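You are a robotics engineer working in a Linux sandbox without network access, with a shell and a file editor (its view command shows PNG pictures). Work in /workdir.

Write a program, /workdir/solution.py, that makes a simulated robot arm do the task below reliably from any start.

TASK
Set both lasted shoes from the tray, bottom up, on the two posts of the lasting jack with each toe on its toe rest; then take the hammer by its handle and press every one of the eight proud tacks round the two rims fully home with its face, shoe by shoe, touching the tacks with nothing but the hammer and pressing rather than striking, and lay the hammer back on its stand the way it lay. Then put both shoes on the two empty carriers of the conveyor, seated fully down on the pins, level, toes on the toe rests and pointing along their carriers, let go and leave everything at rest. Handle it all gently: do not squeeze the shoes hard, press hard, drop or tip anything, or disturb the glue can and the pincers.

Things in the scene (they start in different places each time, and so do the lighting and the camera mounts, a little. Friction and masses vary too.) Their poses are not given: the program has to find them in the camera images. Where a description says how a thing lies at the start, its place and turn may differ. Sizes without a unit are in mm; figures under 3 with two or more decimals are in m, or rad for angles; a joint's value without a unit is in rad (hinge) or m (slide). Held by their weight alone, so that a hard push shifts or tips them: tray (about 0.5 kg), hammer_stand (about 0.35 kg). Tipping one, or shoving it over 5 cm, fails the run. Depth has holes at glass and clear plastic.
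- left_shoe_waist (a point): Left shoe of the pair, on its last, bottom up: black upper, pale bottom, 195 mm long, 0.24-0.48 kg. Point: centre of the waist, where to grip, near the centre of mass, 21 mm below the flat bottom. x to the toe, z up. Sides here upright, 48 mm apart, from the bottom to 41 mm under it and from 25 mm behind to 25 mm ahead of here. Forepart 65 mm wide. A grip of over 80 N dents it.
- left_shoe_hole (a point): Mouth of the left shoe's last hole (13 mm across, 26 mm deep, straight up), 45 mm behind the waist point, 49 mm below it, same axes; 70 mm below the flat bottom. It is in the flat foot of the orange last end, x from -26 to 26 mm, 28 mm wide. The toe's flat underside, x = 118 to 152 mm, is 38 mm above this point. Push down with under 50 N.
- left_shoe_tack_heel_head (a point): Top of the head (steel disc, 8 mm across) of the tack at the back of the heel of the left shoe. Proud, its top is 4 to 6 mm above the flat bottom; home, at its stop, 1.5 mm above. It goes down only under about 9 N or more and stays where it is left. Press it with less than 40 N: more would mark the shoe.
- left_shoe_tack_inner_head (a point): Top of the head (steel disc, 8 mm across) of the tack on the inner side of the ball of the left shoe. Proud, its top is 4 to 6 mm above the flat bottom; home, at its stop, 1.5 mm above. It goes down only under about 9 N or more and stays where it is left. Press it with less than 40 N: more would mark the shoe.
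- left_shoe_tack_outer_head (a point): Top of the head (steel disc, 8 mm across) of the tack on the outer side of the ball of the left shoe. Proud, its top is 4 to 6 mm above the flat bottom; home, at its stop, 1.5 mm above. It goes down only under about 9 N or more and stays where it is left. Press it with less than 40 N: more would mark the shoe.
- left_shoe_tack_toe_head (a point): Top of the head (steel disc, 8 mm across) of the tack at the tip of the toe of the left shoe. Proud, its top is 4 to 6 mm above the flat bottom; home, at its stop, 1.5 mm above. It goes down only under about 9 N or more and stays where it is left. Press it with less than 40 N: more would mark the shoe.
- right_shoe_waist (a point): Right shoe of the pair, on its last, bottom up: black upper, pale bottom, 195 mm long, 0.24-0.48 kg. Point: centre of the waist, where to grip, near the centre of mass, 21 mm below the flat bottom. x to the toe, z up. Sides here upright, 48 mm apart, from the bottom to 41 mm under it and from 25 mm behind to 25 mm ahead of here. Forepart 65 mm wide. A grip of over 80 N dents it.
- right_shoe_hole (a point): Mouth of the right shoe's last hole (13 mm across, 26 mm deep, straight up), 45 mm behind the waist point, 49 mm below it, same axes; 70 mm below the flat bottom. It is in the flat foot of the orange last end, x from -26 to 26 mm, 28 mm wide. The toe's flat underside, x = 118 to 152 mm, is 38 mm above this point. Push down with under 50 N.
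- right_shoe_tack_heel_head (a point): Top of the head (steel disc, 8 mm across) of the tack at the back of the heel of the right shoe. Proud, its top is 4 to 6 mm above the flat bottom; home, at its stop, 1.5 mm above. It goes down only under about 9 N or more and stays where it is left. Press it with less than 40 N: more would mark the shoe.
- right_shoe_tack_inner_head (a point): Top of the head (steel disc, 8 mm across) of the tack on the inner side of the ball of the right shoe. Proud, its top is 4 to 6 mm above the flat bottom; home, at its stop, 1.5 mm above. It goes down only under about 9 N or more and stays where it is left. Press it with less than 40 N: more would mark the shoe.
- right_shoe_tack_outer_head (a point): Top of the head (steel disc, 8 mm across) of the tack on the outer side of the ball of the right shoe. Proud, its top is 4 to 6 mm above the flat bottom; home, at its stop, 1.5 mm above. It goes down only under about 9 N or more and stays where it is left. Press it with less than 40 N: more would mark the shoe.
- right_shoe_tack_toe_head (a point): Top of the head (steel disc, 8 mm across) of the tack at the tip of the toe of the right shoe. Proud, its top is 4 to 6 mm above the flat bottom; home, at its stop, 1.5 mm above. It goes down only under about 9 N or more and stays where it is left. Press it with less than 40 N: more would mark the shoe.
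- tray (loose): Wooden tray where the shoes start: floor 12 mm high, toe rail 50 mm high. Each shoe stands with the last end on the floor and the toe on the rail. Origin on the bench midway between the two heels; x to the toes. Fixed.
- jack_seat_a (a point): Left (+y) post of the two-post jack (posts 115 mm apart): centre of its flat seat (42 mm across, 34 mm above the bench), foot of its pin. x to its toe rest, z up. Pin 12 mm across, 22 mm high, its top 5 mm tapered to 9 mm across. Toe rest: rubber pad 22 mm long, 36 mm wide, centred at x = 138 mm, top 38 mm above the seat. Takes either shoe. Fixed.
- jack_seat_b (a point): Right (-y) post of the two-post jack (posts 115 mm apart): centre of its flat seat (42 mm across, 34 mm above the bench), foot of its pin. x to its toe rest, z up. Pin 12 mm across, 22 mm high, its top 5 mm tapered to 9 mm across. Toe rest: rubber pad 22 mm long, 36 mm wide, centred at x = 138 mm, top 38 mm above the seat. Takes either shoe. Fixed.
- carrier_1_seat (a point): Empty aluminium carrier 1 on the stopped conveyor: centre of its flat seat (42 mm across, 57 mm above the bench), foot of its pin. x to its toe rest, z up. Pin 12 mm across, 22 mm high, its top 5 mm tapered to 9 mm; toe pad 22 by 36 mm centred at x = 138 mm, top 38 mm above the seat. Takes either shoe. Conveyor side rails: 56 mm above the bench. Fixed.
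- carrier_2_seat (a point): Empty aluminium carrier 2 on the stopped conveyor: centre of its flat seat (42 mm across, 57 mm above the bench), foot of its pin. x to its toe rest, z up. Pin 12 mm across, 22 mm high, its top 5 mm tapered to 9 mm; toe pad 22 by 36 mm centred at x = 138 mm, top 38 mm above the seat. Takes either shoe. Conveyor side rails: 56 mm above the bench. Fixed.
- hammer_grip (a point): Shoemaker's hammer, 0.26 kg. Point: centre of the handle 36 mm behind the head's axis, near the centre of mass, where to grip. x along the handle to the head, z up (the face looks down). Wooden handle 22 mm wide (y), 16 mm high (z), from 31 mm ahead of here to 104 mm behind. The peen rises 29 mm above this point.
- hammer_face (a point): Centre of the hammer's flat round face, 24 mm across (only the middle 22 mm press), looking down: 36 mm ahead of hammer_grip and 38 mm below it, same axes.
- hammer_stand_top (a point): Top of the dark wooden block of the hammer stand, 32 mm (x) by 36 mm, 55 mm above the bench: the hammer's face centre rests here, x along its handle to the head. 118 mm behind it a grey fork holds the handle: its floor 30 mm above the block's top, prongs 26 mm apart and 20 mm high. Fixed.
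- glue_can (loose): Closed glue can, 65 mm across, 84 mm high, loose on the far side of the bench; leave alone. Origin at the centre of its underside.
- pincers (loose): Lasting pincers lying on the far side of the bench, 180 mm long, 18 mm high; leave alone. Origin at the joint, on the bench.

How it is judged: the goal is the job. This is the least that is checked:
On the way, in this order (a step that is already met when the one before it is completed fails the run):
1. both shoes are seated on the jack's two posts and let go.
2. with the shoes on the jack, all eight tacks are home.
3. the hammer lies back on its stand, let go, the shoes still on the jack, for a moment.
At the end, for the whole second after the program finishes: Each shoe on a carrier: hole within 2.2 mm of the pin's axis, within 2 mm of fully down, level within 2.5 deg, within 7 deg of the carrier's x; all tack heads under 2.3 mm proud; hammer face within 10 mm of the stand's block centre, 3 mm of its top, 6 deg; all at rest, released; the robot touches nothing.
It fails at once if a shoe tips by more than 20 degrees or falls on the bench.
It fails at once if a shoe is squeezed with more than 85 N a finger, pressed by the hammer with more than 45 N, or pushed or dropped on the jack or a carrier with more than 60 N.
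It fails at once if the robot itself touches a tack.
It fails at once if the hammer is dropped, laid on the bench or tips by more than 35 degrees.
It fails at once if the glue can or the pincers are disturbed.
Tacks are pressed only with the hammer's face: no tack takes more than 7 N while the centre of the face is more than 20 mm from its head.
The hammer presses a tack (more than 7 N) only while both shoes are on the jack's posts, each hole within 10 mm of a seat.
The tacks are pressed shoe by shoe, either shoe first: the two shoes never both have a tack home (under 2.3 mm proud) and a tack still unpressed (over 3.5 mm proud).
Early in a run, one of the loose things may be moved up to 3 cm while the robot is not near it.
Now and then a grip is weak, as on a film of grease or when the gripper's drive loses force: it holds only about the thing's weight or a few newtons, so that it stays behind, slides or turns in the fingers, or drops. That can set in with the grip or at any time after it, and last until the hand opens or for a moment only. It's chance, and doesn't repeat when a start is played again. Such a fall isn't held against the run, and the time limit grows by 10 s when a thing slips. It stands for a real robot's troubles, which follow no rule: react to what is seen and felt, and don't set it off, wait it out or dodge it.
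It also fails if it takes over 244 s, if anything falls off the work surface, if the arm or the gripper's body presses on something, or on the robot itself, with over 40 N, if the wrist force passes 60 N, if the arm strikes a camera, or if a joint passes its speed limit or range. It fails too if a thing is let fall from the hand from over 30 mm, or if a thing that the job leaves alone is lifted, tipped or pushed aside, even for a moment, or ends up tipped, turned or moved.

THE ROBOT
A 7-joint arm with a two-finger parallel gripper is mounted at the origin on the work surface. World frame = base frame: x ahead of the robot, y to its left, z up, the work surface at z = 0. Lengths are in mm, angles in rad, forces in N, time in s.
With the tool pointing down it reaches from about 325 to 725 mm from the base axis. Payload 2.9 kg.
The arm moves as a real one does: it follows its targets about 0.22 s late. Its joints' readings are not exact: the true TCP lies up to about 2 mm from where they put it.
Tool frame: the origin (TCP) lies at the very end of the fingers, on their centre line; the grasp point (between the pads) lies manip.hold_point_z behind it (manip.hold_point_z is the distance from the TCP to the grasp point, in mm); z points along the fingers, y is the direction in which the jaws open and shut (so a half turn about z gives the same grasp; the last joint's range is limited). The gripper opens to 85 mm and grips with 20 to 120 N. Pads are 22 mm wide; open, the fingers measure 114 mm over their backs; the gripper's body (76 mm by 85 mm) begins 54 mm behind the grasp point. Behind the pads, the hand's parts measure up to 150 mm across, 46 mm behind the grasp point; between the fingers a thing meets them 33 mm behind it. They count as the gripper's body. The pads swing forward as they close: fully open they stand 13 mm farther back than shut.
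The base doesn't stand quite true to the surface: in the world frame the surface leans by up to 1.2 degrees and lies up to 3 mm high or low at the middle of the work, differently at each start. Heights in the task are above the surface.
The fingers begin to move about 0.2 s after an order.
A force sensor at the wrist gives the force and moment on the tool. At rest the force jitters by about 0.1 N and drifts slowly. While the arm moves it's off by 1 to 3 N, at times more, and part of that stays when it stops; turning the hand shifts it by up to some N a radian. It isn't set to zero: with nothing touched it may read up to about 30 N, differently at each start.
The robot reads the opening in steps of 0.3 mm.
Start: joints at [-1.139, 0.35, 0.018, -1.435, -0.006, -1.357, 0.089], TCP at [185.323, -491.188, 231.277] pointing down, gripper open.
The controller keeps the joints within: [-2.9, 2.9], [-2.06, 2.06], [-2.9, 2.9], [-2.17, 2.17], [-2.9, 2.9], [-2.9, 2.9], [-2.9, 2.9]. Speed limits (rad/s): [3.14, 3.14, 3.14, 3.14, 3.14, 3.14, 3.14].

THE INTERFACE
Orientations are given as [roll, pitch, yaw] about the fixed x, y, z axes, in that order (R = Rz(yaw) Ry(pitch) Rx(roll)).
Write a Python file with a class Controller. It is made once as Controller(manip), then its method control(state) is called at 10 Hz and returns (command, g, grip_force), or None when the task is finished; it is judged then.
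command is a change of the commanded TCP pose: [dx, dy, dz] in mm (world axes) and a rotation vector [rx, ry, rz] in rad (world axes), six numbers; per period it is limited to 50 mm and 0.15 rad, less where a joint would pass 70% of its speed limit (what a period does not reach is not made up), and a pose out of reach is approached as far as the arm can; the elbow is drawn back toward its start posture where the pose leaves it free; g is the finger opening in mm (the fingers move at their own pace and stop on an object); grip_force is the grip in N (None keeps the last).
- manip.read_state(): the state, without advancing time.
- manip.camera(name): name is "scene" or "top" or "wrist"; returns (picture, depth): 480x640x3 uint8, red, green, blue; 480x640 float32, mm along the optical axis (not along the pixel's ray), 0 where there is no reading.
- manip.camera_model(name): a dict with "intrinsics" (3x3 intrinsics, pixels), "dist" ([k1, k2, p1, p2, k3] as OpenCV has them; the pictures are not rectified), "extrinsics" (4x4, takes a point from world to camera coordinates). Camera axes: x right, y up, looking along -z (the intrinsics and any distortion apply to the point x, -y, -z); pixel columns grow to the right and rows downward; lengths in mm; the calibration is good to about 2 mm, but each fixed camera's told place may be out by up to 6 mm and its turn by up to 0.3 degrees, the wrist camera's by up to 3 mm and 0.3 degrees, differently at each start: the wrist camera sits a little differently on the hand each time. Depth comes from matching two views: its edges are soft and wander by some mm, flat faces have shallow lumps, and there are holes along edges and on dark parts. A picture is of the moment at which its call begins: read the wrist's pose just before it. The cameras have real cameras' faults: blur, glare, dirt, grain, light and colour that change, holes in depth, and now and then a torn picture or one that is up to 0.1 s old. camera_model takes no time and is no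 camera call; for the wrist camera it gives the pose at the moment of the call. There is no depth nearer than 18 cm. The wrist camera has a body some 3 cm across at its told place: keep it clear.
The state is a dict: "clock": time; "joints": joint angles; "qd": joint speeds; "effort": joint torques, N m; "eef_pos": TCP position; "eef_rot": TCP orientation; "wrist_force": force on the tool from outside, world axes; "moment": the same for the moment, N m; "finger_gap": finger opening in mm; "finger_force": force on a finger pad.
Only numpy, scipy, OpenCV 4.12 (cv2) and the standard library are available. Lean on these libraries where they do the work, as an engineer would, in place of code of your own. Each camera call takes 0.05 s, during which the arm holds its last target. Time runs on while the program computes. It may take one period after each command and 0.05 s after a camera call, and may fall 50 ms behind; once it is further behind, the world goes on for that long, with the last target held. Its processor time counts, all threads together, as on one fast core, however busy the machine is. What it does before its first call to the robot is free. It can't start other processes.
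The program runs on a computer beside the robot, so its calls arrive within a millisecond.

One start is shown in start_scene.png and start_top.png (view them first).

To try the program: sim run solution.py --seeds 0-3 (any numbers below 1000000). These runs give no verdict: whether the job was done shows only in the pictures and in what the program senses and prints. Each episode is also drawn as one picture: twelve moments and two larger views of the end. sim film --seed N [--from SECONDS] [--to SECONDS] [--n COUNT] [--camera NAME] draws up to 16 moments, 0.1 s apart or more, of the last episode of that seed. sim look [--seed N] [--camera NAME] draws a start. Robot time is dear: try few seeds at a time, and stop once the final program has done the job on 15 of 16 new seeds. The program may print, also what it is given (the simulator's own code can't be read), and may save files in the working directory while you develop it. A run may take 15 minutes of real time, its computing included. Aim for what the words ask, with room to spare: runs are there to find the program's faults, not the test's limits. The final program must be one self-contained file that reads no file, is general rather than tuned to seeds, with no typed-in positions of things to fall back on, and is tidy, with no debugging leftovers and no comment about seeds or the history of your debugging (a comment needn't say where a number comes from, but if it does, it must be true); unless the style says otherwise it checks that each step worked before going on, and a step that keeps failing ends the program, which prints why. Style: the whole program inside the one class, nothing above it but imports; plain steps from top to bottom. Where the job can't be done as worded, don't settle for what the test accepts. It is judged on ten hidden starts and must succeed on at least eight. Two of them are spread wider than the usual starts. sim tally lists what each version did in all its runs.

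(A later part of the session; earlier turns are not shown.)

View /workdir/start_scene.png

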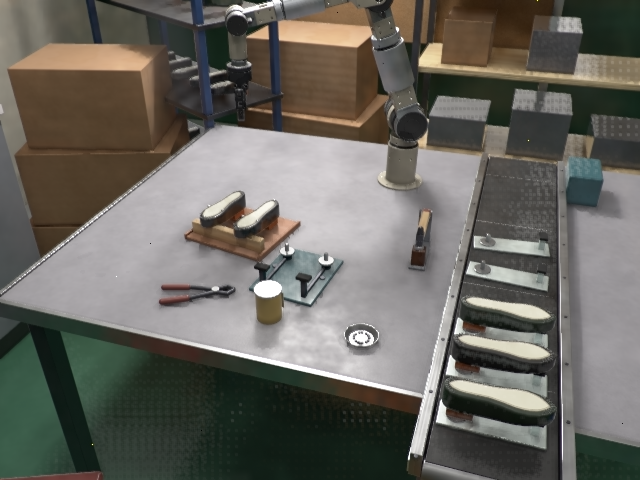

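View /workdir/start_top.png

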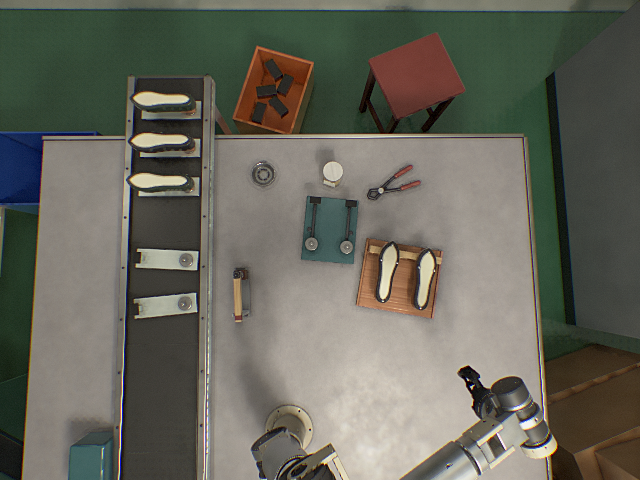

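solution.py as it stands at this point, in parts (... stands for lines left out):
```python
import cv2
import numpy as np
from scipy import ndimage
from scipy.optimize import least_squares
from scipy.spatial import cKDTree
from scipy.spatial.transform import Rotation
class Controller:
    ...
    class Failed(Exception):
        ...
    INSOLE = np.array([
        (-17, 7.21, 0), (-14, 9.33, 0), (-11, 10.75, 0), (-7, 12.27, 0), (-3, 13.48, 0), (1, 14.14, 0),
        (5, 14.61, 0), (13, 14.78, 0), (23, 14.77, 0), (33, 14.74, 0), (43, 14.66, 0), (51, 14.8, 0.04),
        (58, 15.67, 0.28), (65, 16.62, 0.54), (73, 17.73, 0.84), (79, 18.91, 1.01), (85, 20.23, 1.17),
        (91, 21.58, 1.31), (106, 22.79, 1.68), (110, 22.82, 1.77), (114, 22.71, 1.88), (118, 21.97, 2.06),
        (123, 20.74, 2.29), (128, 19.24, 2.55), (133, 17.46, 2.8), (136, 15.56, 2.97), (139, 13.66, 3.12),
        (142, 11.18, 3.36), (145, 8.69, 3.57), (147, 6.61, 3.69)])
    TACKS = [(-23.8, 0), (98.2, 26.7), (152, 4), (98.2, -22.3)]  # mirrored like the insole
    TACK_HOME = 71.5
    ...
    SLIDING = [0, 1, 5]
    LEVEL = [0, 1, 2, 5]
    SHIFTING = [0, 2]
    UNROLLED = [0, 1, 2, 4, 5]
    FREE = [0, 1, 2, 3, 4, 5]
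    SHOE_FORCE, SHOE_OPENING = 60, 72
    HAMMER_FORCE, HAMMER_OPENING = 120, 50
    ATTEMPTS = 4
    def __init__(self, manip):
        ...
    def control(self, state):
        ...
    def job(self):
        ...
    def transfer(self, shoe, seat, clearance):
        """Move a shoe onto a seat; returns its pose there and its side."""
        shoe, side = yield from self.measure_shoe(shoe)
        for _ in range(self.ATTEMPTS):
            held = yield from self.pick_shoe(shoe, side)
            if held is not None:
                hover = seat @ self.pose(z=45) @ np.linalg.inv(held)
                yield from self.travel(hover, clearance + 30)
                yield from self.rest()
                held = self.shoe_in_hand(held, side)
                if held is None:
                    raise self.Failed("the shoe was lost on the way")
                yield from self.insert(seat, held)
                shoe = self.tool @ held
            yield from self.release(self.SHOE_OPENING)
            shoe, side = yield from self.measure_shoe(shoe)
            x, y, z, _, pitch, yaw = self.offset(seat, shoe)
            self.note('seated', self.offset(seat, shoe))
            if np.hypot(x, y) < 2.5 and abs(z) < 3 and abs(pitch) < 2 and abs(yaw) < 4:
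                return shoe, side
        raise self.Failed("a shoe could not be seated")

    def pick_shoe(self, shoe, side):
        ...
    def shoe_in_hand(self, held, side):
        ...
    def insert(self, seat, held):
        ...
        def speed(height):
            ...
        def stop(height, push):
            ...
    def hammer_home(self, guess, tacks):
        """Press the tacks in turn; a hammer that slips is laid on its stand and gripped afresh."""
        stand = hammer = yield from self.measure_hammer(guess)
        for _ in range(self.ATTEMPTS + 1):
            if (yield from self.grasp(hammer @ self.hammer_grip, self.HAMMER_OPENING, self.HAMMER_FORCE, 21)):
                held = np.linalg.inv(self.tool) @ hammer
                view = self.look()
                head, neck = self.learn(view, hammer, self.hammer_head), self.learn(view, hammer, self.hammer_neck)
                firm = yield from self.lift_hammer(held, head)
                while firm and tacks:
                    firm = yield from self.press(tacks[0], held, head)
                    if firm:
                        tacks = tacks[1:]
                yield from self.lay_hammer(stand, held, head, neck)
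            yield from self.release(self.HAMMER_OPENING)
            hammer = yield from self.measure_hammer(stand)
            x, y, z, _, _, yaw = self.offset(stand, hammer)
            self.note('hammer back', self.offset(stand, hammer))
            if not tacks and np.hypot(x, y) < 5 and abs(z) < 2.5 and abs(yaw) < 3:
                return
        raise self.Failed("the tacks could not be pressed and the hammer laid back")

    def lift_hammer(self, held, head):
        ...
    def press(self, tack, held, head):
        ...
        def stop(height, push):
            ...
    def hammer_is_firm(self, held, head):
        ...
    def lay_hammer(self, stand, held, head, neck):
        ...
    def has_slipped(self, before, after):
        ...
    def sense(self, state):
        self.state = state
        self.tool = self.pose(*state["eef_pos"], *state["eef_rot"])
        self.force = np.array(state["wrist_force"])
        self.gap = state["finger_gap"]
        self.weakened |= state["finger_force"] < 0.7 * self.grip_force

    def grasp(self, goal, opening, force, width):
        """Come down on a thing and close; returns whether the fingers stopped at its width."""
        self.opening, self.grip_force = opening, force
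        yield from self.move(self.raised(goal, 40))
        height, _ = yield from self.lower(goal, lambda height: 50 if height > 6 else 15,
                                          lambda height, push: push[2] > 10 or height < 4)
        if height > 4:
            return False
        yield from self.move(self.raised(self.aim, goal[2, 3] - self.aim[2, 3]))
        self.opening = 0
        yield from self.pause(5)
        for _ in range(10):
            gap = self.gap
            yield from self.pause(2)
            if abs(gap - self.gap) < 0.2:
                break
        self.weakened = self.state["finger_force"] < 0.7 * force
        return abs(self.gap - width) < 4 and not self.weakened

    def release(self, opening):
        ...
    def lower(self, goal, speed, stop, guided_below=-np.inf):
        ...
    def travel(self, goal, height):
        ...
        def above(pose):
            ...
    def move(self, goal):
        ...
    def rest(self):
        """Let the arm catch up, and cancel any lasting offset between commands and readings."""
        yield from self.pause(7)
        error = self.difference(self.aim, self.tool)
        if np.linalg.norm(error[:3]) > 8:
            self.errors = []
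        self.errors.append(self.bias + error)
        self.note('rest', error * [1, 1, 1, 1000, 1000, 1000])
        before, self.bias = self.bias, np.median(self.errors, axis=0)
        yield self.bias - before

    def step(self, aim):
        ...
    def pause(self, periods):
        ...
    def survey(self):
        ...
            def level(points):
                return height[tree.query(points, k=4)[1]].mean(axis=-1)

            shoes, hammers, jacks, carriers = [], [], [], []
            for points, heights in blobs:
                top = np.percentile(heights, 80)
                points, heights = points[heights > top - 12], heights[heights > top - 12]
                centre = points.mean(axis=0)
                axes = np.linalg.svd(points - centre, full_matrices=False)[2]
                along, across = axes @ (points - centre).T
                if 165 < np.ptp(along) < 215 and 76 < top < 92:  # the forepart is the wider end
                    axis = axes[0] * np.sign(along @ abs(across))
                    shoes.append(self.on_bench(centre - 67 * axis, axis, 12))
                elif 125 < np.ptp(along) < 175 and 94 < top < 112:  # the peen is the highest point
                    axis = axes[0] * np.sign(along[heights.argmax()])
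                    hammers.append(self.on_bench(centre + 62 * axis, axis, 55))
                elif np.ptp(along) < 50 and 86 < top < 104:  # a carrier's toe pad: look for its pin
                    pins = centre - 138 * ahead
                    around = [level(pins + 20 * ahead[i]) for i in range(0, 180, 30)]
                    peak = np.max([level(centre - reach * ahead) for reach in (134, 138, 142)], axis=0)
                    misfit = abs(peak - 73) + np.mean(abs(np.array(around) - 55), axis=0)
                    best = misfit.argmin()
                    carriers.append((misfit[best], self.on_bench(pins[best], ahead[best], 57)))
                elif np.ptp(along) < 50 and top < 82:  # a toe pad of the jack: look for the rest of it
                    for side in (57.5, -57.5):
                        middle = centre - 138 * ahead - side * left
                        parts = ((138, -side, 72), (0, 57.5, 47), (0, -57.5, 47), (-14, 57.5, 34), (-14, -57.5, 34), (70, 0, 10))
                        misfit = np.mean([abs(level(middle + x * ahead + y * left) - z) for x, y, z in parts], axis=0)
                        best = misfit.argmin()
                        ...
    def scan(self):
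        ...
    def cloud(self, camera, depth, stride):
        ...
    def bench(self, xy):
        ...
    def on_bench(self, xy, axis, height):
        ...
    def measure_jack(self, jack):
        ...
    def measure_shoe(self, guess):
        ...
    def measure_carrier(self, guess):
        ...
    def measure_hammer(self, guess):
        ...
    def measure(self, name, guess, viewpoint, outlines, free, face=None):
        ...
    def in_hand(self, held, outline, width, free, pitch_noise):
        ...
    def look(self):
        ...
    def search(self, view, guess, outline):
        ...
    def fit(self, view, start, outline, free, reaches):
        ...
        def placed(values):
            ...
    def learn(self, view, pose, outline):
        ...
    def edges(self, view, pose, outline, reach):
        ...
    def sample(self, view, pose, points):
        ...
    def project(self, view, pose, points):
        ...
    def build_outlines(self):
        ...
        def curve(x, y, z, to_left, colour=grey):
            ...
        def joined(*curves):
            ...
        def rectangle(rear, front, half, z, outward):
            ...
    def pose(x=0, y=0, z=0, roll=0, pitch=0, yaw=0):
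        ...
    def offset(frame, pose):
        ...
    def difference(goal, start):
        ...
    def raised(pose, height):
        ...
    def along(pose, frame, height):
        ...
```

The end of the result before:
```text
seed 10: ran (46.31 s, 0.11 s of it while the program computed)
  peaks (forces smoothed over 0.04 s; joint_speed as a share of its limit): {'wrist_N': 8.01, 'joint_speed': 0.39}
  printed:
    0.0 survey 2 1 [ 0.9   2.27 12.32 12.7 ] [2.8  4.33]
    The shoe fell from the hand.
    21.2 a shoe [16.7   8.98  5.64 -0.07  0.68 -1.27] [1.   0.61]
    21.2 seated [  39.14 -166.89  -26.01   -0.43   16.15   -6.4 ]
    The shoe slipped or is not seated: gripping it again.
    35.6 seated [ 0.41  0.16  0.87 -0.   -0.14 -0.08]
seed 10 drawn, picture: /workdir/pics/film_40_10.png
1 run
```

```bash
cd /workdir; sed -i 's/= 48, 72, 60/= 48, 72, 50/; s/= 22, 50, 120/= 22, 50, 90/; s/< 0.7 \* self.grip_force/< 0.75 * self.grip_force/; s/< 0.7 \* force/< 0.75 * force/' work.py
grep -v 'self.note(' work.py > solution.py; python3 -m pyflakes solution.py 2>/dev/null; awk 'length>120{print FILENAME": "FNR": "length}' solution.py; cat solution.py
```

```text
solution.py: 391: 129
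solution.py: 487: 130
solution.py: 506: 121
solution.py: 543: 127
solution.py: 621: 125
from collections import deque

import cv2
import numpy as np
from scipy import ndimage
from scipy.optimize import least_squares
from scipy.spatial import cKDTree
from scipy.spatial.transform import Rotation


class Controller:
    """Shoes to the jack, tacks pressed home with the hammer, shoes to the conveyor.

    The top camera finds everything roughly; the wrist camera then fits known outlines to the
    edges it sees. Poses are 4x4 matrices in mm. A shoe's frame is at the mouth of its hole, so a
    seated shoe has its seat's pose; the hammer's frame is at the centre of its face. The steps
    are generators that yield one command per control period.
    """

    class Failed(Exception):
        """A step could not be completed."""

    # The pale insole in the shoe's frame: x, half width, sideways bend (mirrored for the other shoe).
    INSOLE = np.array([
        (-17, 7.21, 0), (-14, 9.33, 0), (-11, 10.75, 0), (-7, 12.27, 0), (-3, 13.48, 0), (1, 14.14, 0),
        (5, 14.61, 0), (13, 14.78, 0), (23, 14.77, 0), (33, 14.74, 0), (43, 14.66, 0), (51, 14.8, 0.04),
        (58, 15.67, 0.28), (65, 16.62, 0.54), (73, 17.73, 0.84), (79, 18.91, 1.01), (85, 20.23, 1.17),
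        (91, 21.58, 1.31), (106, 22.79, 1.68), (110, 22.82, 1.77), (114, 22.71, 1.88), (118, 21.97, 2.06),
        (123, 20.74, 2.29), (128, 19.24, 2.55), (133, 17.46, 2.8), (136, 15.56, 2.97), (139, 13.66, 3.12),
        (142, 11.18, 3.36), (145, 8.69, 3.57), (147, 6.61, 3.69)])
    # Where the hammer's face goes (y mirrored like the insole): on each tack, slightly towards the rim.
    TACKS = [(-27, 0), (97, 28.5), (152, 4), (97, -24)]
    TACK_HOME = 71.5  # height of a pressed tack's top in the shoe's frame

    # Which of x, y, z, roll, pitch, yaw an outline fit may change.
    SLIDING = [0, 1, 5]
    LEVEL = [0, 1, 2, 5]
    SHIFTING = [0, 2]
    UNROLLED = [0, 1, 2, 4, 5]
    FREE = [0, 1, 2, 3, 4, 5]

    SHOE_WIDTH, SHOE_OPENING, SHOE_FORCE = 48, 72, 50
    HAMMER_WIDTH, HAMMER_OPENING, HAMMER_FORCE = 22, 50, 90
    FULLY_OPEN = 85
    ATTEMPTS = 4

    def __init__(self, manip):
        self.manip = manip
        self.opening, self.grip_force = self.FULLY_OPEN, self.SHOE_FORCE
        self.aim = None  # the pose last commanded
        self.errors, self.bias = [], np.zeros(6)  # offsets seen between commands and readings, and their median
        self.weakened = False  # whether the fingers' force has dropped since they closed
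        self.last_holding = deque(maxlen=3)  # the hand's last poses with a shoe between its fingers
        self.plane = None  # the bench: z = a x + b y + c
        self.mount = np.eye(4)  # correction of the wrist camera's place on the hand
        self.down = self.pose(roll=np.pi)
        self.fingers = self.pose(z=-manip.hold_point_z) @ self.down  # the tool, seen from its grasp point
        self.build_outlines()
        self.steps = self.job()

    def control(self, state):
        self.sense(state)
        try:
            return next(self.steps), self.opening, self.grip_force
        except StopIteration:
            return None
        except self.Failed as reason:
            print("Stopped:", reason)
            return None

    # ------------------------------------------------------------------ the job

    def job(self):
        self.aim = self.tool
        shoes, jack, hammer, carriers = self.survey()
        posts = yield from self.measure_jack(jack)

        on_jack = []
        for shoe, post in zip(shoes, posts):
            on_jack.append((yield from self.transfer(shoe, post, 155)))

        tacks = [shoe @ self.pose(x, side * y, self.TACK_HOME) for shoe, side in on_jack for x, y in self.TACKS]
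        yield from self.press_all(hammer, tacks)

        seats = []
        for carrier in carriers:
            seats.append((yield from self.measure_carrier(carrier)))
        for (shoe, _), seat in zip(on_jack, seats):
            yield from self.transfer(shoe, seat, 175)

        yield from self.pause(5)
        print("Done: eight tacks home, the hammer on its stand, both shoes on the carriers.")

    # ------------------------------------------------------------------ shoes

    def transfer(self, guess, seat, travel_height):
        """Move a shoe onto a seat; returns its pose there and which way its forepart bends."""
        shoe, side = yield from self.measure_shoe(guess)
        for _ in range(self.ATTEMPTS):
            held = yield from self.pick_shoe(shoe, self.insoles[side])
            if held is not None:
                yield from self.travel(seat @ self.pose(z=45) @ np.linalg.inv(held), travel_height)
                shoe = yield from self.insert(seat, held, self.insoles[side])
            yield from self.release(self.SHOE_OPENING)
            shoe, side = yield from self.measure_shoe(shoe)
            x, y, z, _, pitch, yaw = self.offset(seat, shoe)
            if np.hypot(x, y) < 2.5 and abs(z) < 3 and abs(pitch) < 2 and abs(yaw) < 4:
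                return shoe, side
            print("The shoe slipped or is not seated: gripping it again.")
        raise self.Failed("a shoe could not be seated")

    def pick_shoe(self, shoe, insole):
        """Grip and lift a shoe; returns its pose in the hand, or sets it back if it slips."""
        grip = shoe @ self.pose(45, 0, 49) @ self.fingers
        if not (yield from self.grasp(grip, self.SHOE_WIDTH, self.SHOE_OPENING, self.SHOE_FORCE)):
            return None
        gripped = np.linalg.inv(self.tool) @ shoe
        for lift in (13, 32):
            yield from self.move(self.raised(grip, lift))
            yield from self.pause(2)
            held = self.in_hand(gripped, insole, self.LEVEL, 2.5)
            if self.weakened or held is None or self.has_slipped(gripped, held):
                yield from self.lower(grip, lambda height: 10, lambda height, push: push[2] > 8 or height < 1, 20)
                return None
        return held

    def insert(self, seat, held, insole):
        """Lower the held shoe over the pin, probing round if the foot lands on the pin's top.

        Returns where the shoe is believed to be.
        """
        def speed(height):
            return 18 if height > 28 else 8 if height > 15 else 16 if height > 6 else 6

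        def stop(height, push):
            return push[2] > (10 if height > 4 else 6) or height < -4

        for x, y in ((0, 0), (0, 0), (2.2, 0), (-2.2, 0), (0, 2.2), (0, -2.2)):
            yield from self.rest()
            if self.gap < self.SHOE_WIDTH - 10:
                print("The shoe fell from the hand.")
                return self.landing(seat, held)
            seen = self.in_hand(held, insole, self.LEVEL, 2.5)
            held = held if seen is None else seen
            goal, hover = (seat @ self.pose(x, y, z) @ np.linalg.inv(held) for z in (0, 42))
            yield from self.move(hover)
            height, _ = yield from self.lower(goal, speed, stop, 20)
            if height < 4:
                return seat
            print("The shoe missed the pin: trying again.")
            yield from self.move(hover)
        raise self.Failed("a shoe does not go on its pin")

    def landing(self, seat, held):
        """Where to look for a shoe that fell: on the seat, or standing on its foot and toe on the bench."""
        earlier, last = self.last_holding[0] @ held, self.last_holding[-1] @ held
        place = 2 * last[:2, 3] - earlier[:2, 3]  # it keeps the hand's speed while it falls
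        if np.linalg.norm(place - seat[:2, 3]) < 10:
            return seat
        return self.on_bench(place, last[:2, 0], 7) @ self.pose(pitch=0.27)

    # ------------------------------------------------------------------ tacks

    def press_all(self, guess, tacks):
        """Press the tacks in turn; a hammer that slips is laid on its stand and gripped afresh."""
        # The hand leans back from the hammer's head, the more the farther away the tacks are.
        farthest = max(np.linalg.norm(tack[:2, 3]) for tack in tacks)
        grip = self.pose(-34, 0, 38, pitch=-np.clip((farthest - 690) / 310, 0.12, 0.33)) @ self.fingers
        stand = hammer = yield from self.measure_hammer(guess)
        for _ in range(self.ATTEMPTS + 1):
            if (yield from self.grasp(hammer @ grip, self.HAMMER_WIDTH, self.HAMMER_OPENING, self.HAMMER_FORCE)):
                held = np.linalg.inv(self.tool) @ hammer
                view = self.look()
                head, neck = self.learn(view, hammer, self.hammer_head), self.learn(view, hammer, self.hammer_neck)
                firm = yield from self.lift_hammer(held, head, neck)
                while firm and tacks:
                    firm = yield from self.press(tacks[0], held, head)
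                    if firm:
                        tacks = tacks[1:]
                yield from self.lay_hammer(stand, held, head, neck)
            yield from self.release(self.HAMMER_OPENING)
            hammer = yield from self.measure_hammer(stand)
            x, y, z, _, _, yaw = self.offset(stand, hammer)
            if not tacks and np.hypot(x, y) < 5 and abs(z) < 2.5 and abs(yaw) < 3:
                return
            print("The hammer slipped or lies badly: gripping it again.")
        raise self.Failed("the tacks could not be pressed and the hammer laid back")

    def lift_hammer(self, held, head, neck):
        """Lift the hammer out of its fork; returns whether it came along."""
        start = self.aim
        for lift in (13, 30):
            yield from self.move(self.raised(start, lift))
            yield from self.pause(2)
            seen = self.in_hand(held, neck, self.SHIFTING, 4)
            if not self.hammer_is_firm(held, head) or (seen is not None and self.has_slipped(held, seen)):
                return False
        return True

    def press(self, tack, held, head):
        """Press a tack until it stops; it is home if it then bears the load at the right level."""
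        def stop(height, push):
            gives_way = height < -1.5 and push[2] < -4 * (height + 1)
            return push[2] > (17 if height < 1.2 else 25) or gives_way or self.weakened

        goal = tack @ np.linalg.inv(held)
        hover = self.raised(goal, 14)
        between_tacks = abs(hover[2, 3] - self.aim[2, 3]) < 6
        yield from (self.move(hover) if between_tacks else self.travel(hover, 150))
        yield from self.pause(2)
        if not self.hammer_is_firm(held, head):
            return False
        height, push = yield from self.lower(goal, lambda height: 12 if height > 5 else 6, stop)
        yield from self.move(hover)
        return push[2] > 17 and height < 2.5 and self.hammer_is_firm(held, head)

    def hammer_is_firm(self, held, head):
        """Whether the grip has kept its force and the head is still where it was in the picture."""
        for _ in range(2):
            offsets, clear, _ = self.edges(self.look(), self.tool @ held, head, 4)
            if self.weakened:
                return False
            if (clear & (abs(offsets) < 0.7)).mean() > 0.5:
                return True
        return False

    def lay_hammer(self, stand, held, head, neck):
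        """Lower the hammer onto its stand, allowing for any slip that can be seen."""
        if np.linalg.norm(self.offset(stand, self.tool @ held)[:2]) > 20:
            yield from self.travel(stand @ self.pose(z=40) @ np.linalg.inv(held), 150)
            yield from self.pause(3)
            if self.gap < self.HAMMER_WIDTH - 10:
                raise self.Failed("the hammer fell from the hand")
            if not self.hammer_is_firm(held, head):
                seen = self.in_hand(held, neck, self.SHIFTING, 4)
                held = held if seen is None else seen
                yield from self.move(stand @ self.pose(z=33) @ np.linalg.inv(held))
        if self.gap > self.HAMMER_WIDTH - 10:
            yield from self.lower(stand @ np.linalg.inv(held), lambda height: 14 if height > 6 else 6,
                                  lambda height, push: push[2] > 4.5 or height < -3)

    def has_slipped(self, before, after):
        """Whether a thing has moved between the pads, given two of its poses in the hand."""
        change = self.offset(np.eye(4), after @ np.linalg.inv(before))
        return np.linalg.norm(change[:3]) > 4 or abs(change[4]) > 4

    # ------------------------------------------------------------------ hand and arm

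    def sense(self, state):
        self.state = state
        self.tool = self.pose(*state["eef_pos"], *state["eef_rot"])
        self.force = np.array(state["wrist_force"])
        self.gap = state["finger_gap"]
        self.weakened |= state["finger_force"] < 0.75 * self.grip_force
        if state["finger_force"] > 5 and self.gap > self.SHOE_WIDTH - 10:
            self.last_holding.append(self.tool)

    def grasp(self, goal, width, opening, force):
        """Come down on a thing and close; returns whether the fingers hold its width with full force."""
        self.opening, self.grip_force = opening, force
        yield from self.move(self.raised(goal, 40))
        height, _ = yield from self.lower(goal, lambda height: 50 if height > 6 else 15,
                                          lambda height, push: push[2] > 10 or height < 4)
        if height > 4:
            return False
        yield from self.move(self.raised(self.aim, goal[2, 3] - self.aim[2, 3]))
        self.opening = 0
        yield from self.pause(5)
        for _ in range(10):
            gap = self.gap
            yield from self.pause(2)
            if abs(gap - self.gap) < 0.2:
                break
        self.weakened = self.state["finger_force"] < 0.75 * force
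        return abs(self.gap - width) < 5 and not self.weakened

    def release(self, opening):
        self.opening = opening
        for _ in range(20):
            yield from self.pause(1)
            if self.gap > opening - 6:
                yield from self.move(self.raised(self.aim, 50))
                return
        raise self.Failed("the fingers do not open")

    def lower(self, goal, speed, stop, guided_below=-np.inf):
        """Go down the bench's normal through `goal` until stop(height above it, force felt).

        The joints stick when they reverse, so the hand keeps moving and is steered onto the line
        by its readings; below `guided_below` it yields to sideways forces instead.
        """
        up = self.pose(roll=self.plane[1], pitch=-self.plane[0])[:3, 2]
        unloaded = []
        for period in range(200):
            error = self.tool[:3, 3] - goal[:3, 3]
            height = error @ up
            if period < 4:
                unloaded.append(self.force)
            push = self.force - np.median(unloaded, axis=0)
            if stop(height, push):
                if push[2] > 3:
                    yield self.step(self.raised(self.aim, min(push[2] / 8, 3)))
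                return height, push
            aim = self.aim.copy()
< truncated lines 310-402 >
... len(hammers) == 1 and jacks and len(carriers) >= 2:
                return (sorted(shoes, key=lambda shoe: -shoe[1, 3]), jacks[0], hammers[0],
                        sorted(carriers[:2], key=lambda carrier: -carrier[0, 3]))
        raise self.Failed("the top camera does not show both shoes, the jack, the hammer and two carriers")

    def scan(self):
        """Fit the bench's plane; returns the points seen, their heights over it, and the tall blobs."""
        depth = np.median([self.manip.camera("top")[1] for _ in range(3)], axis=0)
        points = self.cloud(self.manip.camera_model("top"), depth, 1)
        radius = np.hypot(points[..., 0], points[..., 1])
        usable = (depth > 0) & (radius > 200) & (radius < 950) & (points[..., 0] > 0)
        low = points[usable & (abs(points[..., 2]) < 25)][::7]
        terms = np.c_[low[:, :2], np.ones(len(low))]
        flat = np.ones(len(low), bool)
        for band in (8, 5, 4, 4):
            self.plane = np.linalg.lstsq(terms[flat], low[flat, 2], rcond=None)[0]
            flat = abs(terms @ self.plane - low[:, 2]) < band
        xy = points[..., :2]
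        height = points[..., 2] - self.bench(xy)
        labels, _ = ndimage.label(usable & (height > 63) & (height < 150))
        blobs = [(xy[box][labels[box] == label], height[box][labels[box] == label])
                 for label, box in enumerate(ndimage.find_objects(labels), 1)]
        return xy[usable], height[usable], [blob for blob in blobs if len(blob[1]) >= 12]

    def cloud(self, camera, depth, stride):
        """World points of every `stride`-th pixel of a depth image."""
        pixels = np.mgrid[:480:stride, :640:stride][::-1].transpose(1, 2, 0).astype(np.float32)
        rays = cv2.undistortPoints(pixels.reshape(-1, 1, 2), camera["intrinsics"], camera["dist"]).reshape(pixels.shape)
        local = np.dstack([rays * [1, -1], -np.ones(rays.shape[:2])]) * depth[::stride, ::stride, None]
        to_world = np.linalg.inv(camera["extrinsics"])
        return local @ to_world[:3, :3].T + to_world[:3, 3]

    def bench(self, xy):
        return xy @ self.plane[:2] + self.plane[2]

    def on_bench(self, xy, axis, height):
        lean = self.pose(*xy, self.bench(xy) + height, self.plane[1], -self.plane[0])
        return lean @ self.pose(yaw=np.arctan2(axis[1], axis[0]))

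    # ------------------------------------------------------------------ wrist camera

    def measure_jack(self, jack):
        """The jack's two seats. Seeing it with the hand turned two ways shows how the camera sits."""
        seen, axes = [], []
        for turn in (-1.3, 0):
            jack, _ = yield from self.measure("the jack", jack, self.pose(z=110, yaw=turn), {0: self.jack}, self.LEVEL)
            seen.append(jack[:2, 3].copy())
            axes.append(self.tool[:2, :2])
        shift = np.linalg.solve(axes[0] - axes[1], seen[1] - seen[0])
        if np.linalg.norm(shift) > 9:
            raise self.Failed("the two views of the jack disagree")
        self.mount = self.pose(*shift)
        jack[:2, 3] += axes[1] @ shift
        self.plane[2] += jack[2, 3] - 34 - self.bench(jack[:2, 3])
        return jack @ self.pose(y=57.5), jack @ self.pose(y=-57.5)

    def measure_shoe(self, guess):
        free = self.UNROLLED if guess[2, 2] > 0.99 else self.FREE
        return (yield from self.measure("a shoe", guess, self.pose(57, 0, 125), self.insoles, free))

    def measure_carrier(self, guess):
        self.opening = self.FULLY_OPEN
        seat, _ = yield from self.measure("a carrier", guess, self.pose(-15, 0, 90), {0: self.carrier}, self.SLIDING,
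                                          face=(28, 80, 20, -4), slack=1.1)
        return seat

    def measure_hammer(self, guess):
        hammer, _ = yield from self.measure("the hammer", guess, self.pose(-55, 0, 105), {0: self.hammer}, self.SLIDING,
                                            face=(-100, -30, 5, 46), slack=1.1)
        return hammer

    def measure(self, name, guess, viewpoint, outlines, free, face=None, slack=0.55):
        """Look at a thing from close by; returns its pose and the key of the outline that fits best.

        If a flat `face` (rear, front, half width, height) is given, its depth sets the thing's height.
        """
        for attempt in range(self.ATTEMPTS):
            upright = self.on_bench(guess[:2, 3], guess[:2, 0], max(12, guess[2, 3] - self.bench(guess[:2, 3])))
            goal = upright @ self.pose(-6 * attempt, 6 * attempt * (-1) ** attempt) @ viewpoint @ self.down
            far = np.linalg.norm(goal[:2, 3] - self.aim[:2, 3]) > 50
            yield from (self.travel(goal, 150) if far else self.move(goal))
            yield from self.rest()
            view = self.look()
            start = self.search(view, guess, next(iter(outlines.values())))
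            if face:
                rear, front, half, level = face
                x, y, z = ((self.cloud(view[0], view[2], 4).reshape(-1, 3) - start[:3, 3]) @ start[:3, :3]).T
                on_face = (x > rear) & (x < front) & (abs(y) < half) & (abs(z - level) < 12)
                if on_face.sum() > 30:
                    start = start @ self.pose(z=np.median(z[on_face]) - level)
            fits = {key: self.fit(view, start, outline, free, (5, 4, 3, 2.7 * slack), slack) for key, outline in outlines.items()}
            key = max(fits, key=lambda key: fits[key][1])
            found, share = fits[key]
            if share > 0.6:
                if np.linalg.norm(found[:2, 3] - guess[:2, 3]) < 20:
                    return found, key
                guess = found
        raise self.Failed(f"cannot find {name}")

    def in_hand(self, held, outline, free, pitch_noise):
        """A held thing's pose in the hand, last known as `held`; None if it cannot be seen.

        Pitch is hard to see from above, so a change below `pitch_noise` degrees is not believed.
        """
        for _ in range(2):
            view = self.look()
            last = self.tool @ held
            pads = self.tool @ self.pose(z=-self.manip.hold_point_z)
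            found, share = self.fit(view, last, outline, free + [4], (2, 1.5, 1))
            for drop, turn in ((0, 0), (8, 0), (0, 0.2), (0, -0.2), (16, 0), (10, 0.2), (10, -0.2), (5, 0.4), (5, -0.4)):
                if share > 0.85:
                    break
                start = self.raised(pads @ self.pose(pitch=turn) @ np.linalg.inv(pads) @ last, -drop)
                other, other_share = self.fit(view, start, outline, self.SHIFTING + [4], (4, 2.5, 1.5, 1))
                if other_share > share + 0.1:
                    found, share = other, other_share
            if share > 0.7:
                pitch = self.offset(last, found)[4]
                if abs(pitch) < pitch_noise:
                    middle = outline[0].mean(axis=0)
                    start = found @ self.pose(*middle, pitch=-np.radians(pitch)) @ self.pose(*-middle)
                    found, _ = self.fit(view, start, outline, free, (1.5, 1))
                return np.linalg.inv(self.tool) @ found
        return None

    def look(self):
        """A wrist view: camera model, smoothed picture and depth."""
        self.sense(self.manip.read_state())
        camera = dict(self.manip.camera_model("wrist"))
        picture, depth = self.manip.camera("wrist")
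        camera["extrinsics"] = camera["extrinsics"] @ self.tool @ np.linalg.inv(self.tool @ self.mount)
        return camera, cv2.GaussianBlur(cv2.medianBlur(picture, 3).astype(np.float32), (0, 0), 0.7), depth

    def search(self, view, guess, outline):
        """Slide and turn an outline over the picture; returns the pose with the most contrast."""
        points, normals, colours = outline
        cell, reach = 1.5, 30
        middle = (points.min(axis=0) + points.max(axis=0)) / 2
        half = int(np.linalg.norm(points - middle, axis=1).max() / cell) + 4
        ticks = cell * np.arange(-half - reach, half + reach + 1)
        grid = np.dstack([*np.meshgrid(ticks, ticks, indexing="ij"), np.zeros((len(ticks),) * 2)])
        plan = np.log(self.sample(view, guess, grid + middle) + 20)
        windows = np.lib.stride_tricks.sliding_window_view(plan, (2 * reach + 1,) * 2, axis=(0, 1))
        best = -np.inf
        for yaw in np.arange(-0.32, 0.33, 0.04):
            turn = self.pose(yaw=yaw)[:3, :3]
            inner, outer = (np.rint((points + step * normals - middle) @ turn.T / cell).astype(int) + half for step in (-2, 2))
            contrast = windows[inner[:, 0], inner[:, 1]] - windows[outer[:, 0], outer[:, 1]]
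            score = np.einsum("ncij,nc->nij", contrast, colours.astype(np.float32)).clip(-0.4, 0.4).sum(axis=0)
            if score.max() > best:
                best = score.max()
                x, y = cell * (np.array(np.unravel_index(score.argmax(), score.shape)) - reach)
                found = guess @ self.pose(*(middle + [x, y, 0]), yaw=yaw) @ self.pose(*-middle)
        return found

    def fit(self, view, start, outline, free, reaches, slack=0.55):
        """Pull an outline onto the nearest edges; returns the pose and the share within `slack` of them."""
        points, normals, _ = outline

        def placed(values):
            numbers = np.zeros(6)
            numbers[free] = values
            return start @ self.pose(*(numbers * [1, 1, 1, 0.01, 0.01, 0.01]))

        values = np.zeros(len(free))
        for reach in reaches:
            pose = placed(values)
            offsets, clear, _ = self.edges(view, pose, outline, reach)
            if clear.sum() < 12:
                return pose, 0.0
            seen = (points + normals * offsets[:, None])[clear]
            target = self.project(view, pose, seen)
            across = self.project(view, pose, seen + normals[clear]) - target
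            along = self.project(view, pose, seen + np.cross(normals[clear], [0, 0, 1])) - target
            gauge = along[:, ::-1] * [1, -1]  # turns a pixel offset into mm across the edge
            gauge /= abs((gauge * across).sum(axis=1, keepdims=True))
            values = least_squares(
                lambda v: ((self.project(view, placed(v), points[clear]) - target) * gauge).sum(axis=1),
                values, loss="cauchy", f_scale=reach / 6, xtol=1e-3, ftol=1e-3, max_nfev=15).x
        offsets, clear, in_picture = self.edges(view, placed(values), outline, slack + 1)
        return placed(values), (clear & (abs(offsets) < slack)).sum() / max(in_picture.sum(), 20)

    def learn(self, view, pose, outline):
        """The outline moved onto the edges that a thing of known pose shows in this view."""
        points, normals, colours = outline
        offsets, clear, _ = self.edges(view, pose, outline, 3)
        return (points + normals * offsets[:, None])[clear], normals[clear], colours[clear]

    def edges(self, view, pose, outline, reach):
        """Per outline point: distance to the strongest edge, whether that is clear, whether in view."""
        points, normals, colours = outline
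        steps = np.arange(-reach, reach + 0.01, 0.1)
        rays = points[:, None] + normals[:, None] * steps[:, None]
        profile = np.einsum("nsc,nc->ns", self.sample(view, pose, rays), colours)
        fall = -10 * ndimage.gaussian_filter1d(profile, 3, axis=1, order=1, mode="nearest")
        u, v = self.project(view, pose, points).T
        in_picture = (u > 3) & (u < 636) & (v > 3) & (v < 476)
        return steps[fall.argmax(axis=1)], in_picture & (fall.max(axis=1) > 3), in_picture

    def sample(self, view, pose, points):
        pixels = self.project(view, pose, points).astype(np.float32)
        return cv2.remap(view[1], pixels, None, cv2.INTER_LINEAR, borderMode=cv2.BORDER_REPLICATE)

    def project(self, view, pose, points):
        camera = view[0]
        to_camera = camera["extrinsics"] @ pose
        local = (points.reshape(-1, 3) @ to_camera[:3, :3].T + to_camera[:3, 3]) * [1, -1, -1]
        pixels, _ = cv2.projectPoints(local, np.zeros(3), np.zeros(3), camera["intrinsics"], camera["dist"])
        return pixels.reshape(*points.shape[:-1], 2)

    def build_outlines(self):
        """An outline is points, their normals, and the colour mix that falls along each normal."""
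        grey, red, green, wood = (1 / 3, 1 / 3, 1 / 3), (1, 0, 0), (0, 1, 0), (1, 0, -1)
        cream = (1, 1, -1.35)  # tells the insole from the grey sheen on the black upper

        def curve(x, y, z, to_left, colour):
            x, y, z = np.broadcast_arrays(x, y, z)
            normals = to_left * np.c_[-np.gradient(y), np.gradient(x), np.zeros(len(x))]
            return np.c_[x, y, z], normals / np.linalg.norm(normals, axis=1)[:, None], np.tile(colour, (len(x), 1))

        def joined(*curves):
            return tuple(np.vstack(part) for part in zip(*curves))

        x, half, bend = self.INSOLE.T
        self.insoles = {side: joined(curve(x, side * bend + half, 70, 1, cream), curve(x, side * bend - half, 70, -1, cream))
                        for side in (1, -1)}

        # The jack's two round seats.
        angle = np.linspace(0, 2 * np.pi, 36, endpoint=False)
        self.jack = joined(*(curve(21 * np.cos(angle), y + 21 * np.sin(angle), 0, -1, red) for y in (57.5, -57.5)))

        # The seat's end of a carrier's plate, 4 mm below the seat.
        x, y = np.linspace(-30, 85, 24), np.linspace(-25, 25, 20)
        self.carrier = joined(curve(x, 29.5, -4, 1, grey), curve(x, -29.5, -4, -1, grey), curve(-34.4, y, -4, 1, grey))

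        # The top of the hammer's handle, from the head to the red band; the neck shows while it is held.
        x, y = np.arange(-105, -15, 5.0), np.linspace(-7, 7, 8)
        self.hammer_head = curve(-11.5, y, 46, -1, red)
        self.hammer = joined(curve(x, 11.1, 46, 1, wood), curve(x, -11.1, 46, -1, wood),
                             self.hammer_head, curve(-122.8, y, 46, 1, green))
        self.hammer_neck = joined(curve(np.arange(-64, -13, 2.0), -11.1, 46, -1, wood), self.hammer_head)

    # ------------------------------------------------------------------ poses

    @staticmethod
    def pose(x=0, y=0, z=0, roll=0, pitch=0, yaw=0):
        matrix = np.eye(4)
        matrix[:3, :3] = Rotation.from_euler("xyz", [roll, pitch, yaw]).as_matrix()
        matrix[:3, 3] = x, y, z
        return matrix

    @staticmethod
    def offset(frame, pose):
        """A pose as seen from a frame: x, y, z in mm and roll, pitch, yaw in degrees."""
        local = np.linalg.inv(frame) @ pose
        return np.r_[local[:3, 3], Rotation.from_matrix(local[:3, :3]).as_euler("xyz", degrees=True)]

    @staticmethod
    def difference(goal, start):
        """The shift and the rotation vector, in world axes, that lead from one pose to another."""
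        return np.r_[goal[:3, 3] - start[:3, 3], Rotation.from_matrix(goal[:3, :3] @ start[:3, :3].T).as_rotvec()]

    @staticmethod
    def raised(pose, height):
        pose = pose.copy()
        pose[2, 3] += height
        return pose
```

```bash
cd /workdir; python3 - <<'E'
s=open('work.py').read()
def rep(a,b):
    global s
    assert s.count(a)==1,(a,s.count(a))
    s=s.replace(a,b)
rep("            gives_way = height < -1.5 and push[2] < -4 * (height + 1)\n","            gives_way = height < -2 and push[2] < -3 * (height + 1.5)  # too low for so little force\n")
rep("        self.errors, self.bias = [], np.zeros(6)  # offsets seen between commands and readings, and their median\n","        self.errors = deque(maxlen=7)  # offsets lately seen between commands and readings\n        self.bias = np.zeros(6)  # their median, already added to the commands\n")
rep("> 8:\n            self.errors = []","> 5.5:\n            self.errors.clear()")
rep("            fits = {key: self.fit(view, start, outline, free, (5, 4, 3, 2.7 * slack), slack) for key, outline in outlines.items()}","            fits = {key: self.fit(view, start, outline, free, (5, 4, 3, 2.7 * slack), slack)\n                    for key, outline in outlines.items()}")
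rep("            for drop, turn in ((0, 0), (8, 0), (0, 0.2), (0, -0.2), (16, 0), (10, 0.2), (10, -0.2), (5, 0.4), (5, -0.4)):","            for drop, turn in self.SLIPS:")
rep("    ATTEMPTS = 4\n","    ATTEMPTS = 4\n    # Slides (mm) and turns (rad) between the pads to try when a held thing is not where it was.\n    SLIPS = [(0, 0), (8, 0), (0, 0.2), (0, -0.2), (16, 0), (10, 0.2), (10, -0.2), (5, 0.4), (5, -0.4)]\n")
rep("            inner, outer = (np.rint((points + step * normals - middle) @ turn.T / cell).astype(int) + half for step in (-2, 2))","            inner, outer = (np.rint((points + step * normals - middle) @ turn.T / cell).astype(int) + half\n                            for step in (-2, 2))")
rep("        self.insoles = {side: joined(curve(x, side * bend + half, 70, 1, cream), curve(x, side * bend - half, 70, -1, cream))\n                        for side in (1, -1)}","        self.insoles = {side: joined(curve(x, side * bend + half, 70, 1, cream),\n                                     curve(x, side * bend - half, 70, -1, cream)) for side in (1, -1)}")
rep("                        parts = ((138, -side, 72), (0, 57.5, 47), (0, -57.5, 47), (-14, 57.5, 34), (-14, -57.5, 34), (70, 0, 10))\n                        misfit = np.mean([abs(level(middle + x * ahead + y * left) - z) for x, y, z in parts], axis=0)","                        parts = ((138, -side, 72), (0, 57.5, 47), (0, -57.5, 47),\n                                 (-14, 57.5, 34), (-14, -57.5, 34), (70, 0, 10))\n                        misfit = np.mean([abs(level(middle + x * ahead + y * left) - z) for x, y, z in parts], axis=0)")
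rep("    TACK_HOME = 71.5 ","    TACK_HOME = 71.5 ")
open('work.py','w').write(s)
E
grep -v 'self.note(' work.py > solution.py; awk 'length>120{print FNR": "$0}' solution.py
cat work.py > dev4.py; cat >> dev4.py <<'E'
B=Controller
class Controller(B):
    def note(s,*a):s.n=a
    def job(s):
        sh,j,h,c=s.survey();f=lambda T:'(%d %d %d)'%(T[0,3],T[1,3],np.degrees(np.arctan2(T[1,0],T[0,0])))
        print('S',*map(f,sh+[j,h]+c),'%.1f %.1f'%(s.n[3][0],s.n[4][1]),len(s.n[4]));return
        yield
E
sim run dev4.py --seeds 100-147 | grep -E '^    (S|Stop)|rror'
```

```text
    S (412 -261 -3) (402 -376 -6) (517 -9 -2) (651 130 -1) (580 306 92) (439 306 90) 2.7 3.4 2
    S (378 -271 -13) (363 -383 -5) (588 -90 -2) (641 52 -1) (589 311 89) (456 310 93) 1.0 2.2 2
    S (432 -232 -15) (398 -346 -22) (572 -73 -5) (540 166 0) (562 314 92) (430 310 94) 0.8 2.2 2
    S (458 -296 -9) (452 -404 -11) (595 -116 4) (651 99 -4) (592 330 90) (447 328 94) 1.8 4.6 2
    S (416 -287 -25) (377 -398 -20) (580 -80 -2) (491 114 1) (564 302 87) (428 306 91) 1.3 3.0 2
    S (404 -321 3) (410 -434 0) (458 -98 0) (519 141 1) (568 323 89) (422 327 91) 1.0 2.3 2
    S (484 -229 -5) (475 -342 -3) (593 69 6) (464 144 -2) (631 320 88) (453 316 90) 1.5 2.6 2
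    S (455 -317 -30) (400 -408 -26) (501 -32 -3) (644 181 -1) (591 310 90) (452 310 90) 1.9 4.4 2
    S (443 -326 -20) (405 -426 -20) (430 -87 -2) (482 49 -3) (563 317 88) (377 315 90) 1.6 2.4 2
    S (463 -222 -8) (449 -328 -6) (505 31 7) (442 175 0) (542 297 87) (440 305 87) 1.5 3.4 2
    S (406 -336 -17) (369 -448 -18) (567 -140 0) (585 76 2) (554 312 88) (331 321 88) 0.7 2.8 2
    S (448 -214 -17) (414 -327 -11) (501 -30 -5) (683 107 0) (586 298 88) (457 305 88) 1.6 2.3 2
    S (416 -238 -32) (363 -336 -26) (538 -20 -4) (606 167 -2) (575 324 85) (358 324 91) 1.2 3.3 3
    S (378 -256 -2) (368 -372 -8) (563 44 1) (678 192 1) (564 311 93) (418 315 89) 1.9 3.5 2
    S (445 -242 -3) (441 -363 -4) (504 -58 -1) (600 157 2) (522 314 85) (422 310 95) 1.8 2.5 2
    S (407 -214 2) (416 -322 1) (426 24 1) (652 167 -2) (532 302 84) (400 303 94) 1.1 2.1 2
    S (460 -175 -14) (430 -285 -14) (466 17 5) (536 172 0) (545 312 90) (395 313 92) 1.2 3.7 2
    S (424 -324 -11) (401 -440 -9) (425 -11 -3) (606 145 -1) (573 320 93) (405 328 91) 1.4 1.8 2
    S (430 -339 -14) (395 -439 -15) (525 -151 0) (504 146 3) (553 313 88) (409 308 92) 1.1 2.4 2
    S (452 -313 -34) (399 -404 -24) (618 -156 -5) (569 105 0) (586 321 92) (404 326 90) 1.3 1.7 2
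    S (480 -296 -21) (447 -415 -17) (496 -92 -3) (560 91 -3) (581 309 86) (440 308 90) 1.2 2.7 2
    S (426 -273 -29) (358 -372 -34) (535 41 4) (466 190 0) (573 304 83) (432 306 89) 2.4 2.8 2
    S (429 -178 -8) (419 -290 -4) (465 51 0) (454 193 1) (547 318 90) (402 312 92) 1.3 2.4 2
    S (465 -258 -5) (467 -372 -7) (480 -71 5) (534 186 -2) (539 314 87) (410 313 93) 0.4 2.7 2
    S (468 -225 -5) (457 -345 -5) (561 11 2) (488 151 2) (587 299 91) (439 304 93) 1.8 2.6 2
    S (440 -300 -33) (374 -399 -34) (524 -109 -2) (485 120 -2) (544 314 88) (404 314 94) 1.0 2.2 2
    S (429 -197 9) (447 -308 4) (555 40 -5) (537 184 -1) (588 317 92) (438 307 90) 1.3 1.8 2
    S (378 -228 21) (423 -340 19) (599 31 2) (546 179 -4) (586 317 86) (446 318 88) 1.1 2.3 2
    S (491 -238 -2) (487 -352 -3) (458 4 6) (489 183 3) (537 310 87) (402 307 93) 1.0 3.4 2
    S (397 -266 -27) (346 -372 -25) (432 41 0) (659 181 -1) (584 301 86) (451 301 90) 2.1 3.1 2
    S (498 -241 -5) (485 -359 -1) (600 77 0) (484 81 -4) (523 316 87) (412 306 93) 1.9 3.1 2
    S (407 -255 -29) (357 -362 -24) (528 -87 6) (587 95 -1) (564 317 91) (393 320 93) 1.3 3.1 2
    S (415 -306 10) (440 -419 10) (483 -63 2) (557 182 2) (606 305 87) (459 306 93) 1.6 2.8 2
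    S (422 -246 -19) (380 -347 -20) (548 -46 3) (545 131 4) (581 311 87) (461 309 95) 1.1 2.3 2
    S (446 -283 -11) (419 -399 -11) (509 -16 -4) (595 119 -2) (555 309 85) (425 309 87) 1.0 3.4 2
    S (417 -274 -18) (380 -384 -19) (595 -74 3) (655 73 -1) (573 308 86) (421 308 90) 0.8 3.0 2
    S (450 -251 -7) (446 -367 -6) (463 -32 -3) (641 114 -1) (582 322 87) (445 321 87) 1.7 3.9 2
    S (520 -205 -21) (476 -314 -14) (479 19 2) (580 162 0) (581 309 83) (454 306 91) 1.2 3.1 2
    S (462 -266 -11) (436 -380 -7) (597 -95 -5) (587 55 4) (560 314 92) (437 306 88) 0.4 2.3 2
    S (402 -220 -7) (382 -333 -13) (564 -29 -2) (520 154 3) (601 304 93) (457 305 95) 1.3 3.4 2
    S (419 -187 -35) (356 -277 -28) (583 43 -3) (450 153 3) (613 317 90) (425 305 96) 0.8 3.4 2
    S (433 -273 3) (440 -383 0) (518 -56 -3) (495 97 -1) (590 298 83) (441 300 91) 0.7 3.2 2
    S (455 -203 7) (473 -322 15) (596 51 3) (465 92 2) (601 318 85) (461 329 87) 0.9 2.0 2
    S (471 -268 -24) (408 -374 -31) (428 -19 1) (461 126 0) (570 321 86) (438 320 94) 1.2 2.3 2
    S (388 -294 -22) (349 -399 -21) (514 21 3) (587 184 1) (584 306 87) (437 305 93) 1.3 2.8 2
    S (362 -263 -17) (332 -366 -22) (564 -5 5) (641 174 -4) (583 308 91) (448 309 93) 2.6 3.4 2
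    S (408 -299 3) (403 -406 -6) (430 -90 -5) (619 60 -1) (567 309 90) (437 309 94) 1.3 2.3 2
    S (427 -250 -23) (378 -356 -25) (540 -84 -6) (619 135 1) (564 306 85) (435 305 87) 1.6 2.1 2
```

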